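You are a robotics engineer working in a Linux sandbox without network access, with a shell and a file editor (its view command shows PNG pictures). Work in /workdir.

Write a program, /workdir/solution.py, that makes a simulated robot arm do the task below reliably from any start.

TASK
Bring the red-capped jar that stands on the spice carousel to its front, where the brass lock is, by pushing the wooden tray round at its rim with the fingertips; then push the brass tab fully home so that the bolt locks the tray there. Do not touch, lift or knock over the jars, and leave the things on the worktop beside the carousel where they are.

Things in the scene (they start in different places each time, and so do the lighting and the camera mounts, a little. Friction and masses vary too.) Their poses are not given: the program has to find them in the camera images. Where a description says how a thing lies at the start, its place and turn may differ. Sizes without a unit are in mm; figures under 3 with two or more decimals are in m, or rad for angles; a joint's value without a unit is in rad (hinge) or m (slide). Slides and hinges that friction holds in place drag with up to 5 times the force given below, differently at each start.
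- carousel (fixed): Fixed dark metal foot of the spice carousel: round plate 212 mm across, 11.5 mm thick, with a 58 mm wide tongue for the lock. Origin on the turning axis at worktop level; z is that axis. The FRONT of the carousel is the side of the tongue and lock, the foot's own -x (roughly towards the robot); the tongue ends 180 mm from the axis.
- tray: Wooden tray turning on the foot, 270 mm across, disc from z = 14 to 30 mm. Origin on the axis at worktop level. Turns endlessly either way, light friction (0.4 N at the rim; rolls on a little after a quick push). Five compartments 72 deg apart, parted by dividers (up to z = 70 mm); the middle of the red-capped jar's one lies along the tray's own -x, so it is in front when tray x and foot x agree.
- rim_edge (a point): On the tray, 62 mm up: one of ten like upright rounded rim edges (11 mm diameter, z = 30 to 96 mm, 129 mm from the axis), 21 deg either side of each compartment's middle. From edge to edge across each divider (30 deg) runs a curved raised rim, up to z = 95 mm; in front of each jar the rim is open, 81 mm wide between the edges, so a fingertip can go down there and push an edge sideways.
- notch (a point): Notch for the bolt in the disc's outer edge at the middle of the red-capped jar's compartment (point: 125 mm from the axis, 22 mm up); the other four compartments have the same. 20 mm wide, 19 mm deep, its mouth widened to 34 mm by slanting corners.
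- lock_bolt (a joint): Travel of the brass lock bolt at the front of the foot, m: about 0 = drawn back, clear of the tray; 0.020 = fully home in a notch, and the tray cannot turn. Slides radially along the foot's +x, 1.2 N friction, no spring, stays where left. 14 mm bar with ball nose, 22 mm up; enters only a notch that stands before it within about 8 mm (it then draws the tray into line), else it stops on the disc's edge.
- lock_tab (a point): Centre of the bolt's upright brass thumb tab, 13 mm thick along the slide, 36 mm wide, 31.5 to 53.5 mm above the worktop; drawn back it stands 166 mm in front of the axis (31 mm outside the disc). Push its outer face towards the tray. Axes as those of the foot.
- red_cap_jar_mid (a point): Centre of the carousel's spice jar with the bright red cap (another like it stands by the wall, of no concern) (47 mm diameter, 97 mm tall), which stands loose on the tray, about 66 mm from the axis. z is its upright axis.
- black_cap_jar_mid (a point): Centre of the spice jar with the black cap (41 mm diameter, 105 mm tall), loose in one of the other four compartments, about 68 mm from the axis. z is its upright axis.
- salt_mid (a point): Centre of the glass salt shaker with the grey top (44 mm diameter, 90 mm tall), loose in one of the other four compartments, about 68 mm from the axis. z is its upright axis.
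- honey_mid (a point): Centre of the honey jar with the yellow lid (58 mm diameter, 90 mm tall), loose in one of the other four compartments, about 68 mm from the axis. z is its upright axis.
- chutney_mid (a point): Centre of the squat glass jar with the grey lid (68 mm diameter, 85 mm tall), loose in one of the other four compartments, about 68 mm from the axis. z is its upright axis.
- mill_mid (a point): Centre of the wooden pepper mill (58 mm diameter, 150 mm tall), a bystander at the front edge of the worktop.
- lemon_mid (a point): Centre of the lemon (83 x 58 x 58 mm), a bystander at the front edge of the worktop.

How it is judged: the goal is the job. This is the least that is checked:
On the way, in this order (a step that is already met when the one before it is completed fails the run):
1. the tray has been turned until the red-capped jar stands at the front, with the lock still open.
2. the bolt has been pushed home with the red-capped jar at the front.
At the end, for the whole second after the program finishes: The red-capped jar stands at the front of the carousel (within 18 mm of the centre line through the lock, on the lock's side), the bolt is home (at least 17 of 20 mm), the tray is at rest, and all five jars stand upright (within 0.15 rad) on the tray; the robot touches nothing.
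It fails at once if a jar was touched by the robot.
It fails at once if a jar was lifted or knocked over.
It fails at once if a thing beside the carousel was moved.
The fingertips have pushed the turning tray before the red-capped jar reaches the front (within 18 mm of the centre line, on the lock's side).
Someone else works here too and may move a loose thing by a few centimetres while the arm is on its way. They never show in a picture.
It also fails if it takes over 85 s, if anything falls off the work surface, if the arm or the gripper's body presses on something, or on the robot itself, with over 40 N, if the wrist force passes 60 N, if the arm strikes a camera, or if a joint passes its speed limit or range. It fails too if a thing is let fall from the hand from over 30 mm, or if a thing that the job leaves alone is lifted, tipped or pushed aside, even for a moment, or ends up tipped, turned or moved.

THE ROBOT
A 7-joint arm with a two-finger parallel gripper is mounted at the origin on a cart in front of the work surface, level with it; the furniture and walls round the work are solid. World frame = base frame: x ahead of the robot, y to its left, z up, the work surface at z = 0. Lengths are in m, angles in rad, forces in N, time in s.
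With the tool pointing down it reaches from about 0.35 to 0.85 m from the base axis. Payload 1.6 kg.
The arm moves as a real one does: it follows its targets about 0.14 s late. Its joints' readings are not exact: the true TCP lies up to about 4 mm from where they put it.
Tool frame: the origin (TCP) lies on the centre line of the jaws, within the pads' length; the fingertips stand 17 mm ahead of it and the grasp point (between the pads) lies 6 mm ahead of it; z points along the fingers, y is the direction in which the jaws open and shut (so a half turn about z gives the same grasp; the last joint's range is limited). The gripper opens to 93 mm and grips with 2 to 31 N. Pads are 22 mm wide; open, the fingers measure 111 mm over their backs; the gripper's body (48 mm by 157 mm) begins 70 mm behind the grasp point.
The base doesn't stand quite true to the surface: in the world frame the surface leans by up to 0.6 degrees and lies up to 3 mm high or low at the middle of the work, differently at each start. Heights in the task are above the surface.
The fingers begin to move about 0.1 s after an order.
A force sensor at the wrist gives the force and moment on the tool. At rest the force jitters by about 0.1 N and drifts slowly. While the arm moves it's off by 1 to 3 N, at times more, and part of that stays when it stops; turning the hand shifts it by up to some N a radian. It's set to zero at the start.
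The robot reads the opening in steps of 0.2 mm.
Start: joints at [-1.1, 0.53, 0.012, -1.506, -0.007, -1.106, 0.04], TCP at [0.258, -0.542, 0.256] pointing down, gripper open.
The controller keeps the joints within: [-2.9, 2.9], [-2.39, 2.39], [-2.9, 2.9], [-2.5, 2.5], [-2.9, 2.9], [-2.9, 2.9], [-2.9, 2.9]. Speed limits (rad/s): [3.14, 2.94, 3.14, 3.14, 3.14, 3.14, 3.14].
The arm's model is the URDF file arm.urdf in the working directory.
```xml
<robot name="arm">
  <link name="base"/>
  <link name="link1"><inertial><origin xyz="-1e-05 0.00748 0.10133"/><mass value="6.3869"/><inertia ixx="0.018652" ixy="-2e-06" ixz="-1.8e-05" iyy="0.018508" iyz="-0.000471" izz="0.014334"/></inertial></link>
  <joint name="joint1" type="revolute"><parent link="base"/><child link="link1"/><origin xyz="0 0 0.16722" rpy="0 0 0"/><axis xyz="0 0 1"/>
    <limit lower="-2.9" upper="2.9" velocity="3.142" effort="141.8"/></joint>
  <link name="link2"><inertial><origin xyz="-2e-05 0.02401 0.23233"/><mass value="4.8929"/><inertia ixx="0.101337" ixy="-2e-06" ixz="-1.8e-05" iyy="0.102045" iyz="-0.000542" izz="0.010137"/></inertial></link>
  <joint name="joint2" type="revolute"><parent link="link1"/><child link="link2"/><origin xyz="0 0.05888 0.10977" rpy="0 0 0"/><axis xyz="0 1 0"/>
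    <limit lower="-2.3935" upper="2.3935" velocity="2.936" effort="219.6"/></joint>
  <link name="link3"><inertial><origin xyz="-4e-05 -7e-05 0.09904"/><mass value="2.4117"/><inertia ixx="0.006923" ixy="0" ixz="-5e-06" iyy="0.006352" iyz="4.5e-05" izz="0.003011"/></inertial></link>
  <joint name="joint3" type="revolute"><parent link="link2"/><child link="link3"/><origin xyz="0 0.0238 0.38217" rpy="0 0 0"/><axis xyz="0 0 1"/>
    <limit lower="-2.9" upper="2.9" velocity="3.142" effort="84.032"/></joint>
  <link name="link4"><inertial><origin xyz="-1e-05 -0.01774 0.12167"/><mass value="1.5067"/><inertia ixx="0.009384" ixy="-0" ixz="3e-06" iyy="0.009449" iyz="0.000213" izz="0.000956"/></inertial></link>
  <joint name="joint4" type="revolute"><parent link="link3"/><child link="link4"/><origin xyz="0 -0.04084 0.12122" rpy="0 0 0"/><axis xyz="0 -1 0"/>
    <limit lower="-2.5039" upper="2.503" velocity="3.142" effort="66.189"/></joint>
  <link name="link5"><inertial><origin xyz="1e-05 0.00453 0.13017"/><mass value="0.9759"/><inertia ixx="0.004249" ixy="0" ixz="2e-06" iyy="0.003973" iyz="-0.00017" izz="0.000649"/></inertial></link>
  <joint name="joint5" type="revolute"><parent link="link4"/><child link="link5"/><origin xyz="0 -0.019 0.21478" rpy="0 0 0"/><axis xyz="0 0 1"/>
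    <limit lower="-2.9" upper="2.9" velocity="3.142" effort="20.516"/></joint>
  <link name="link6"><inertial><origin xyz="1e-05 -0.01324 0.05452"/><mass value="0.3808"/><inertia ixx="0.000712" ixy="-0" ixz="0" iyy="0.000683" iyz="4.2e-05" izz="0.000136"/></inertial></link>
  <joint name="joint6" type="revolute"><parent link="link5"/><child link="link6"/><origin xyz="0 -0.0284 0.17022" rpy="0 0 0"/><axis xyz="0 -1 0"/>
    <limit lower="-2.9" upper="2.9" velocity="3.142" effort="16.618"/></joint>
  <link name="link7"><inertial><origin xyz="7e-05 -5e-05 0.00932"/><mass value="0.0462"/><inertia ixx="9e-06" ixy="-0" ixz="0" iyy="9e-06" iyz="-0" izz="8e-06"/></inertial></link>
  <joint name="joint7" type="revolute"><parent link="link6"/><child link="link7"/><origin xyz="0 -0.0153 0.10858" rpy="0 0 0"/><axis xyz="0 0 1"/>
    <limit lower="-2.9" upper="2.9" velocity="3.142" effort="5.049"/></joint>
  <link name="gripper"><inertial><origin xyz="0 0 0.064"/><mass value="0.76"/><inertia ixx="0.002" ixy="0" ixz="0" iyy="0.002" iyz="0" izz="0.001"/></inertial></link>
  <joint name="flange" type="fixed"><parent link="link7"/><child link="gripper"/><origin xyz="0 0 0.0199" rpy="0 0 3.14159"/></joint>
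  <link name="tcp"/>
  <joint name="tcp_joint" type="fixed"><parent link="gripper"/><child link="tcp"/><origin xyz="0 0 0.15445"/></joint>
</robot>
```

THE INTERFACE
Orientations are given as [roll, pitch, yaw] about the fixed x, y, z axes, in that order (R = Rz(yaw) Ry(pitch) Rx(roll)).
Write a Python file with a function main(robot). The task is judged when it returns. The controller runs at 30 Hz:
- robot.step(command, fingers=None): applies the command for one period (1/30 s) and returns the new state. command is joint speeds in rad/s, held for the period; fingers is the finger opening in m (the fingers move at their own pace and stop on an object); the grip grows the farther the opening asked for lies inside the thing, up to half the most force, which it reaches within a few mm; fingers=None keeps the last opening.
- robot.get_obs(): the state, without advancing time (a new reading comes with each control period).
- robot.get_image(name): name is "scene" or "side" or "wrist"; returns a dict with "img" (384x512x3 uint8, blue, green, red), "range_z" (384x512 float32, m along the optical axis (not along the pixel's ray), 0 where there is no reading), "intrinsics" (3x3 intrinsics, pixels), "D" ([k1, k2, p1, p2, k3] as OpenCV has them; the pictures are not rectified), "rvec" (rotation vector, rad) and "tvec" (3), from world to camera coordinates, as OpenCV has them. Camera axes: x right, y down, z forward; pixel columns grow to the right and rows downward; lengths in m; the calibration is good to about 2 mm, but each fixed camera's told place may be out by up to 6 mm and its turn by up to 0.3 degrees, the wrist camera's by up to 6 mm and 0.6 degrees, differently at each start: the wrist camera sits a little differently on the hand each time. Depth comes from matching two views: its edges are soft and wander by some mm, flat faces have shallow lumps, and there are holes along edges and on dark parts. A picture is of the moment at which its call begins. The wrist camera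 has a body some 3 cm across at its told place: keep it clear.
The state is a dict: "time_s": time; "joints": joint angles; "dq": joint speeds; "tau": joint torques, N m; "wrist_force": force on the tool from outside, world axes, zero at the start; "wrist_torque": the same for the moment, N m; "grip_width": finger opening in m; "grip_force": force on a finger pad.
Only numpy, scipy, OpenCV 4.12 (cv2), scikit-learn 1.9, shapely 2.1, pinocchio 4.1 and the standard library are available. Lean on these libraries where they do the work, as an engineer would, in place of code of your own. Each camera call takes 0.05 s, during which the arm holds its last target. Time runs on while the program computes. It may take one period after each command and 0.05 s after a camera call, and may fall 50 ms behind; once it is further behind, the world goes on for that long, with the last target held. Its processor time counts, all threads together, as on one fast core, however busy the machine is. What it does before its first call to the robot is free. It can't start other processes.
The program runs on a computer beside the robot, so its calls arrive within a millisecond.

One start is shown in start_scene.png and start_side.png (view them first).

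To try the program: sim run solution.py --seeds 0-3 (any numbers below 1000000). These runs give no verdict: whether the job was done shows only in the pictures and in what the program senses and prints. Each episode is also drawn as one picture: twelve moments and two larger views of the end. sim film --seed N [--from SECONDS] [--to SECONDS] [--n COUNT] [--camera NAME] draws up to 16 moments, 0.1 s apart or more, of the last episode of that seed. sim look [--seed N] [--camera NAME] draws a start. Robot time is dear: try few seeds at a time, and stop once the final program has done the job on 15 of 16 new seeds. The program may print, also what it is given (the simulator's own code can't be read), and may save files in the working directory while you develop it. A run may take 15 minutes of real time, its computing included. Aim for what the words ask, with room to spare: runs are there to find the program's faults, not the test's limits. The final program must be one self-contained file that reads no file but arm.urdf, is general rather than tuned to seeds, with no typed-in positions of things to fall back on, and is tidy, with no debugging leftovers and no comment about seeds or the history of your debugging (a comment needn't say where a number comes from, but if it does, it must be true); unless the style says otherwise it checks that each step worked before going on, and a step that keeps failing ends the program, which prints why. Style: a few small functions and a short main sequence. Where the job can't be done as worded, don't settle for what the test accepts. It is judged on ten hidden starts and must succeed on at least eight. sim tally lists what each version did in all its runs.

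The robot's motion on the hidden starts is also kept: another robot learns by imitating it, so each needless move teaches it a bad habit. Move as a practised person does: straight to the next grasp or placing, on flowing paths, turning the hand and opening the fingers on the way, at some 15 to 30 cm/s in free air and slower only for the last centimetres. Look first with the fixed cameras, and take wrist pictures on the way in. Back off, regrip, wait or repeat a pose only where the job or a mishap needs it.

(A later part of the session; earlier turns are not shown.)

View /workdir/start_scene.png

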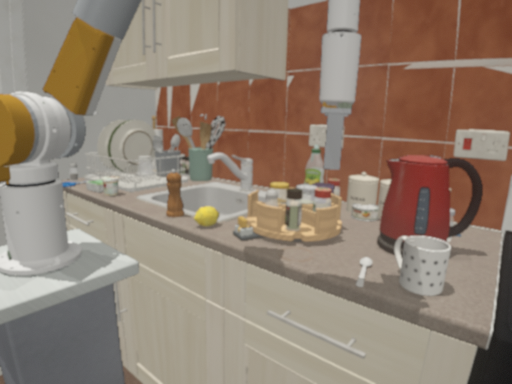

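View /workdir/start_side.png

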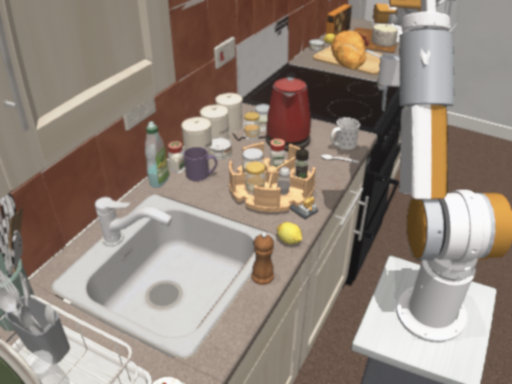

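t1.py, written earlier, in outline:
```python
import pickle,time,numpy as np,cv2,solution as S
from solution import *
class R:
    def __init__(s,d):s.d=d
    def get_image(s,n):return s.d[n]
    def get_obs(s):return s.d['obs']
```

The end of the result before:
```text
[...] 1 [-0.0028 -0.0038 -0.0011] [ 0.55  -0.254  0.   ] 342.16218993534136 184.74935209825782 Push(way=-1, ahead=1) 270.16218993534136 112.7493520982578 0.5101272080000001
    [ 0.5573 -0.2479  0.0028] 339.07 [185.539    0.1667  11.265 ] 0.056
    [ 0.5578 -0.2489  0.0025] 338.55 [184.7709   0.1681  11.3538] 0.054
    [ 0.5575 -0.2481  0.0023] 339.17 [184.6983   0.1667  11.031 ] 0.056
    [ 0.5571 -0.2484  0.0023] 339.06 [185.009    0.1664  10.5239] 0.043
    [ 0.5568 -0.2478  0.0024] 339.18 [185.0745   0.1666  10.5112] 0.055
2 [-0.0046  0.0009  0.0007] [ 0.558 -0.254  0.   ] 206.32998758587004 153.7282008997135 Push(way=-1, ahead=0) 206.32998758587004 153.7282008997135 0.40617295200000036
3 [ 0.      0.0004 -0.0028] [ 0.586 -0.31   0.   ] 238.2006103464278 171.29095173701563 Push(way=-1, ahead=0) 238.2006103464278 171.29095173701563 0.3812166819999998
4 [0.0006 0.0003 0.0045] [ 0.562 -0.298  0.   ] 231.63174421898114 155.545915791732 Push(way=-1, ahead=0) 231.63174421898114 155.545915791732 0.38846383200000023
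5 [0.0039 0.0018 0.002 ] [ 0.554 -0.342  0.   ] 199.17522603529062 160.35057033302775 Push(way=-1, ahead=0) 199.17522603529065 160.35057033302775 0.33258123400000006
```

```bash
cd /workdir; cat > dbg_tail.py <<'E'

import pickle, hashlib
_main=main
def main(robot):
    rec={'pics':[],'log':[],'fits':[]}
    class P:
        def get_obs(s):return robot.get_obs()
        def step(s,c,fingers=None):
            o=robot.step(c,fingers);rec['log'].append((c,o));return o
        def get_image(s,n):
            o=robot.get_obs();p=robot.get_image(n);p['obs']=o;p['name']=n;rec['pics'].append(p);return p
    g=globals();_r=g['refine'];_c=g['choose_push'];_w=g['wrist_camera_offset']
    def r(c,v,**k):
        f=_r(c,v,**k);tb=find_tab(f,v,20*DEG);rec['fits'].append((len(rec['pics'])-1,f.axis,f.red,f.front))
        print('fit t=%.2f'%rec['pics'][-1]['obs']['time_s'],np.round(f.axis*1e3,1),'red %.2f (was %.2f) front %.2f left %.2f'%(f.red/DEG%360,c.red/DEG%360,f.front/DEG,f.turn_left()/DEG),tb and np.round([tb[0]/DEG,tb[1]*1e3,tb[2]/DEG],1));return f
    def c(a,k,*r):
        p=_c(a,k,*r);print('survey',k.axis,round(k.front/DEG,1),p,'from %.0f to %.0f'%(p.opening(k)/DEG,p.goal(k)/DEG));return p
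    def w(a):
        rec['off']=_w(a);print('off',np.round(rec['off']*1e3,1));return rec['off']
    g['refine']=r;g['choose_push']=c;g['wrist_camera_offset']=w
    try:_main(P())
    finally:
        g['refine']=_r;g['choose_push']=_c;g['wrist_camera_offset']=_w
        k=hashlib.md5(rec['pics'][0]['img'].tobytes()).hexdigest()[:6];print('rec',k)
        pickle.dump(rec,open(f'data/r{k}.pkl','wb'))
E
cat solution.py dbg_tail.py > dbg.py; sim run dbg.py --seeds 0-1
```

```text
seed 0: ran (11.74 s, 0.09 s of it while the program computed)
  peaks (forces smoothed over 0.04 s; joint_speed as a share of its limit): {'wrist_N': 20.35, 'joint_speed': 0.39}
  printed:
    off [-3.5  2.1 -2. ]
    survey [ 0.546 -0.33   0.   ] 152.9 Push(way=1, ahead=0) from 26 to 153
    fit t=2.17 [ 550.4 -329.4    4.5] red 36.76 (was 25.71) front 152.87 left 116.10 [152.9 162.3  11.3]
    fit t=5.66 [ 549.5 -328.2    4.2] red 119.34 (was 120.01) front 151.91 left 32.57 [151.9 162.8  10.6]
    fit t=6.88 [ 549.3 -327.9    2.4] red 151.29 (was 151.91) front 152.24 left 0.94 [152.2 162.   10.9]
    bolt True 0.019767531533686572 (np.float64(2.649942782076495), np.float64(0.1456767661223436), np.float64(0.21210612088987152))
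    The red-capped jar is at the front and the tray is locked.
    rec 90e251
seed 1: ran (13.34 s, 0.06 s of it while the program computed)
  peaks (forces smoothed over 0.04 s; joint_speed as a share of its limit): {'wrist_N': 19.4, 'joint_speed': 0.53}
  printed:
    off [-2.8 -3.8 -1.1]
    survey [ 0.554 -0.25   0.   ] 185.0 Push(way=-1, ahead=1) from 268 to 113
    fit t=2.08 [ 555.8 -247.8    2. ] red 339.60 (was 340.01) front 185.88 left -153.72 [185.9 161.4  10.3]
    fit t=4.72 [ 557.  -247.2    2.9] red 290.86 (was 290.56) front 184.82 left -106.04 [184.8 163.6  10.5]
    fit t=7.54 [ 559.  -248.1    2. ] red 186.04 (was 184.82) front 184.82 left -1.22 None
    bolt True 0.018454628809317808 (np.float64(3.2149710139846115), np.float64(0.14715089064234613), np.float64(0.20997515744225514))
    The red-capped jar is at the front and the tray is locked.
    rec 60afc8
seed 0 drawn, picture: /workdir/pics/film_10_0.png
seed 1 drawn, picture: /workdir/pics/film_10_1.png
2 run
```

View /workdir/pics/film_10_1.png

```bash
cd /workdir; cat > an.py <<'E'
import sys
from t1 import *
def sheet(keys):
    rows=[]
    for k in keys:
        r=pickle.load(open(f'data/r{k}.pkl','rb'));a=Arm(R({'obs':r['pics'][0]['obs']}));o=[]
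        last=[i for i,p in enumerate(r['pics']) if p['name']=='wrist'][-1]
        for i,ax,red,fr in r['fits'][:3]+[(last,*r['fits'][-1][1:])]:
            p=r['pics'][i];o.append(cv2.resize(overlay(p,Carousel(ax,red,fr),a.tcp(p['obs']['joints']).rotation@r['off'],.146 if i==last else .166),(640,480),interpolation=cv2.INTER_AREA))
        rows.append(np.vstack(o))
    cv2.imwrite('a.png',np.hstack(rows))
def trace(k,n=3):
    r=pickle.load(open(f'data/r{k}.pkl','rb'));a=Arm(R({'obs':r['pics'][0]['obs']}));c=Carousel(*r['fits'][-1][1:]);pv=None
    for i,(cm,o) in enumerate(r['log']):
        a.obs=o;p=a.tip();b,ra,h=c.polar(p)
        if pv is not None and (i%n==0 or np.linalg.norm(o['wrist_force'])>7):print('%.2f b%.1f r%.1f h%.1f v%.0f'%(o['time_s'],b/DEG%360,ra*1e3,h*1e3,1e3*np.linalg.norm(p-pv[0])/(o['time_s']-pv[1])),np.round(o['wrist_force'],1))
        pv=p,o['time_s']
if __name__=='__main__':
    sheet(sys.argv[1:])
E
python an.py 90e251 60afc8; python -c "
from an import *;trace('90e251')"
```

View /workdir/a.png

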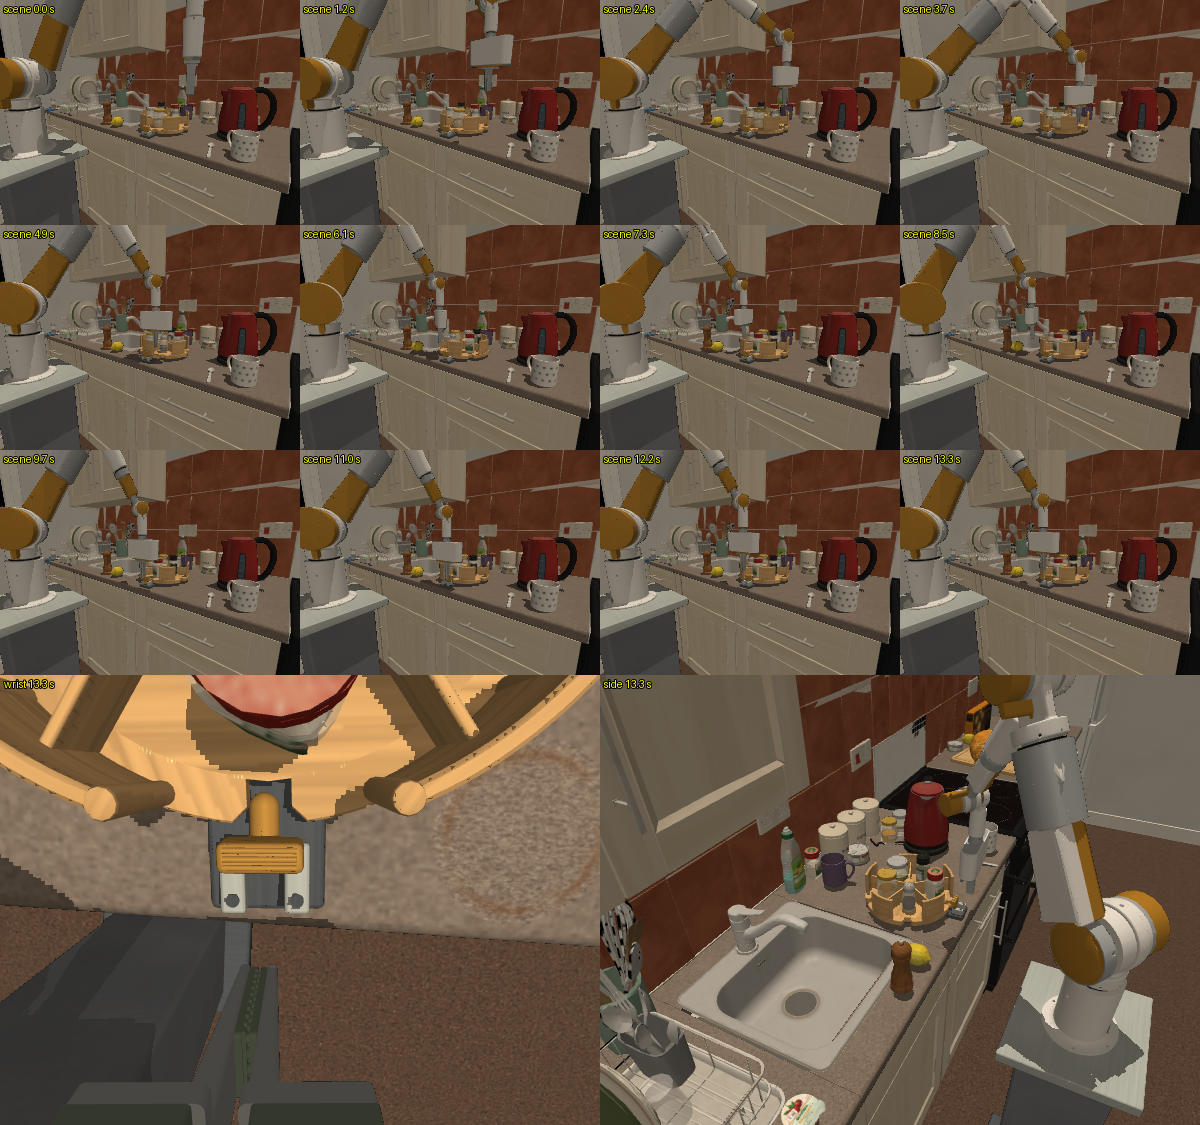

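```text
0.38 b216.3 r361.0 h235.7 v18 [-0.7  0.2  0.6]
0.47 b216.4 r356.9 h235.9 v53 [-0.1 -0.5 -0.3]
0.57 b216.4 r347.9 h235.7 v111 [-1.2  0.4 -0.8]
0.68 b216.5 r332.2 h235.4 v180 [-1.6  0.1  0.4]
0.78 b216.7 r310.3 h234.9 v236 [-1.3 -0.   0.8]
0.88 b216.9 r285.3 h234.3 v255 [ 0.1 -0.3 -0.6]
0.97 b217.1 r259.7 h233.6 v256 [-0.8 -0.6 -0.5]
1.07 b217.3 r234.2 h232.5 v255 [0.3 0.8 0.3]
1.18 b217.4 r208.9 h230.7 v254 [ 0.7 -1.  -0. ]
1.27 b217.8 r183.5 h228.8 v255 [ 0.1 -0.4 -0. ]
1.38 b218.5 r158.2 h226.7 v255 [ 0.7  0.7 -0.9]
1.48 b219.2 r132.9 h224.2 v255 [ 0.9 -0.3  0.3]
1.57 b220.3 r107.7 h221.3 v255 [ 0.5 -0.3 -0.1]
1.68 b222.1 r82.6 h218.0 v255 [ 0.7 -1.3 -0. ]
1.77 b225.4 r57.8 h214.1 v255 [ 0.6  0.3 -0.3]
1.88 b233.6 r33.5 h209.6 v255 [ 1.3 -1.1  0.2]
1.98 b273.1 r12.8 h204.2 v256 [ 1.  -1.9  0.1]
2.08 b3.4 r21.1 h197.8 v256 [ 1.2 -1.2 -0.2]
2.17 b20.1 r43.9 h190.0 v257 [ 0.1 -1.2  0.2]
2.33 b26.5 r72.8 h176.4 v155 [ 1.7 -0.6  0. ]
2.42 b28.6 r84.8 h169.7 v150 [ 1.1 -1.7 -0.3]
2.52 b32.1 r100.2 h160.3 v210 [ 0.4 -2.1  0.2]
2.62 b36.4 r116.2 h147.1 v220 [ 1.8 -1.4  0.1]
2.73 b39.2 r126.1 h132.3 v173 [ 1.9 -0.1 -1.1]
2.83 b39.9 r129.2 h117.1 v154 [ 1.2 -0.6  0.2]
2.92 b39.9 r129.2 h101.3 v160 [ 2.1 -1.5 -0.1]
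3.02 b40.1 r129.0 h85.9 v146 [ 1.2 -2.   0.7]
3.12 b40.8 r128.2 h74.6 v98 [ 1.5 -1.3 -0.7]
3.23 b43.0 r127.2 h68.6 v81 [ 1.5 -2.3 -0.2]
3.33 b46.6 r127.0 h66.9 v80 [ 1.7 -1.7 -0.5]
3.42 b49.0 r127.4 h68.0 v41 [ 0.8 -1.   0.2]
3.52 b50.1 r127.8 h68.7 v23 [ 1.6 -1.  -0.4]
3.62 b51.3 r127.9 h68.4 v29 [ 1.  -1.2 -0.6]
3.73 b52.6 r128.0 h68.2 v36 [ 1.1 -1.7  0.5]
3.83 b54.6 r128.0 h68.2 v48 [ 2.1 -1.6  0.5]
3.92 b57.1 r128.0 h68.3 v59 [ 1.6 -1.  -0.2]
4.03 b60.1 r128.0 h68.3 v72 [ 1.7 -0.2  0.2]
4.12 b63.7 r127.9 h68.3 v85 [ 2.1 -1.4 -0.2]
4.22 b67.9 r127.8 h68.3 v98 [ 2.2 -1.2  0.3]
4.33 b72.6 r127.7 h68.4 v105 [ 1.2 -0.4 -0.3]
4.42 b77.2 r128.1 h68.5 v103 [ 0.8 -0.9 -0.3]
4.53 b81.8 r128.3 h68.5 v103 [ 1.9  0.2 -0.7]
4.62 b86.5 r128.3 h68.5 v105 [ 2.  -0.6 -0.4]
4.72 b91.2 r128.2 h68.5 v105 [ 1.5  0.3 -0.2]
4.83 b95.8 r128.1 h68.5 v104 [ 1.2  0.5 -0.8]
4.92 b100.5 r128.0 h68.5 v105 [1.2 0.7 0.4]
5.03 b105.2 r127.9 h68.5 v105 [ 1.1  0.6 -0.4]
5.12 b109.9 r127.8 h68.5 v105 [-0.8  0.6 -0.7]
5.22 b114.6 r127.7 h68.5 v105 [ 1.3  0.  -0.2]
5.33 b119.3 r127.6 h68.5 v105 [ 0.1  0.9 -0.8]
5.42 b124.0 r127.6 h68.5 v105 [-0.2  1.1 -0.5]
5.53 b128.6 r127.5 h68.5 v105 [-0.3  0.6  0.6]
5.62 b133.3 r127.5 h68.5 v104 [-0.8  1.2 -0. ]
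5.78 b139.9 r127.4 h68.5 v79 [-0.7 -0.7  0.3]
5.88 b143.1 r127.5 h68.5 v79 [-0.2  0.6  0.8]
5.97 b147.4 r127.6 h68.4 v99 [-0.2  0.3  0.8]
6.08 b151.7 r127.7 h68.4 v95 [-0.4  0.8  0.3]
6.17 b155.6 r128.4 h68.5 v82 [-1.1 -0.   0.8]
6.28 b158.8 r128.7 h68.6 v69 [-1.4  0.1 -0.1]
6.38 b161.5 r128.7 h68.6 v55 [-0.4  0.1 -0.4]
6.47 b163.6 r128.8 h68.5 v42 [-1.2  0.3  0.4]
6.58 b165.1 r128.9 h68.5 v29 [-1.3 -0.1  0. ]
6.67 b166.0 r128.9 h68.4 v17 [-1.1  0.1  0.5]
6.78 b166.5 r128.8 h68.3 v8 [-1.4 -0.1  0.3]
6.88 b166.7 r128.8 h68.3 v2 [-1.4  0.1  0.3]
7.03 b166.7 r128.7 h68.2 v0 [-1.3  0.2  0.1]
7.12 b166.5 r128.9 h68.4 v17 [-1.4 -0.6  0.4]
7.22 b164.7 r132.3 h69.5 v74 [-0.7 -0.2 -0.2]
7.33 b162.8 r141.6 h72.0 v125 [0.1 0.1 0. ]
7.42 b161.7 r156.7 h75.1 v166 [-1.9  0.2  0.2]
7.53 b160.5 r171.1 h77.9 v141 [-1.4  0.  -0. ]
7.62 b158.2 r181.8 h79.0 v129 [-1.9 -0.2 -0.6]
7.72 b155.3 r189.2 h77.5 v114 [-1.8  0.6 -0.1]
7.83 b153.3 r193.1 h72.3 v89 [-0.9  0.7  0.2]
7.92 b152.5 r194.2 h61.8 v125 [-1.2  1.1  1.2]
8.03 b152.4 r194.8 h48.8 v124 [-1.1  0.  -1. ]
8.12 b152.4 r194.6 h40.8 v53 [-1.9  0.3 -0.4]
8.22 b152.4 r188.4 h40.4 v70 [-1.1  0.   0.3]
8.32 b152.4 r183.6 h41.9 v35 [-0.8 -0.8  0.4]
8.43 b152.3 r181.9 h42.3 v8 [-3.2  0.7  0.7]
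8.53 b152.3 r181.9 h41.8 v7 [-5.9  2.4  3.9]
8.56 b152.3 r181.5 h41.6 v14 [-5.6  2.2  4.2]
8.59 b152.3 r180.7 h41.5 v23 [-5.6  2.2  3.9]
8.62 b152.3 r179.8 h41.4 v27 [-5.5  1.6  3.9]
8.66 b152.3 r178.9 h41.4 v26 [-5.6  1.7  3.9]
8.69 b152.3 r178.1 h41.4 v25 [-5.7  2.1  4.3]
8.72 b152.3 r177.3 h41.4 v23 [-5.2  2.2  4.5]
8.76 b152.3 r176.6 h41.4 v22 [-5.   2.5  4.2]
8.82 b152.3 r175.2 h41.4 v21 [-5.6  2.3  3.6]
8.86 b152.3 r174.4 h41.4 v21 [-5.7  2.2  3.6]
8.89 b152.3 r173.7 h41.4 v22 [-5.7  2.   4. ]
8.93 b152.3 r173.0 h41.4 v22 [-5.8  2.1  4.3]
8.96 b152.3 r172.3 h41.4 v22 [-5.5  1.9  4. ]
8.99 b152.3 r171.5 h41.4 v22 [-5.7  2.   4.4]
9.03 b152.3 r170.8 h41.4 v22 [-5.6  2.1  4.2]
9.06 b152.3 r170.0 h41.4 v22 [-5.9  2.1  4. ]
9.09 b152.3 r169.3 h41.4 v22 [-5.9  2.1  4.2]
9.12 b152.3 r168.6 h41.4 v22 [-5.5  2.3  4.3]
9.16 b152.3 r167.8 h41.4 v22 [-5.3  2.4  4. ]
9.19 b152.3 r167.1 h41.4 v22 [-5.5  1.9  4. ]
9.22 b152.3 r166.4 h41.4 v22 [-5.7  2.1  3.6]
9.26 b152.3 r165.6 h41.4 v22 [-5.6  2.2  4. ]
9.32 b152.3 r164.2 h41.4 v22 [-5.3  2.5  3.9]
9.36 b152.3 r163.8 h41.3 v12 [-7.8  3.9  4.9]
9.39 b152.3 r163.8 h41.3 v2 [-8.6  4.1  7.4]
9.43 b152.3 r163.8 h41.2 v3 [-9.5  4.6  8.4]
9.46 b152.3 r163.7 h41.1 v3 [-10.7   4.9   9.1]
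9.49 b152.3 r163.7 h41.0 v2 [-11.8   5.6  10.2]
9.53 b152.3 r163.7 h41.0 v2 [-12.4   6.5  11. ]
9.56 b152.3 r163.7 h40.9 v2 [-13.3   7.3  12.1]
9.59 b152.3 r163.7 h40.8 v2 [-14.    7.6  13.1]
9.62 b152.3 r163.7 h40.7 v2 [-14.4   8.1  13.9]
9.66 b152.3 r163.7 h40.7 v2 [-14.6   7.7  13.4]
9.69 b152.3 r163.7 h40.7 v1 [-14.    7.8  13.1]
9.72 b152.3 r163.7 h40.6 v1 [-13.2   6.8  12.1]
9.76 b152.3 r163.8 h40.6 v1 [-10.1   4.4   8.7]
9.82 b152.3 r164.0 h41.4 v19 [ 0.  -0.3 -0.6]
9.93 b152.2 r171.7 h47.1 v129 [-0.7  0.2 -1.3]
10.03 b152.1 r181.8 h59.8 v171 [-1.5  1.4 -1.6]
10.12 b152.1 r185.1 h75.2 v146 [-0.9  0.6 -0.2]
10.22 b152.1 r186.4 h84.6 v66 [-1.7  0.4  0.8]
10.32 b152.2 r187.7 h86.1 v14 [-0.9 -0.   0.2]
```

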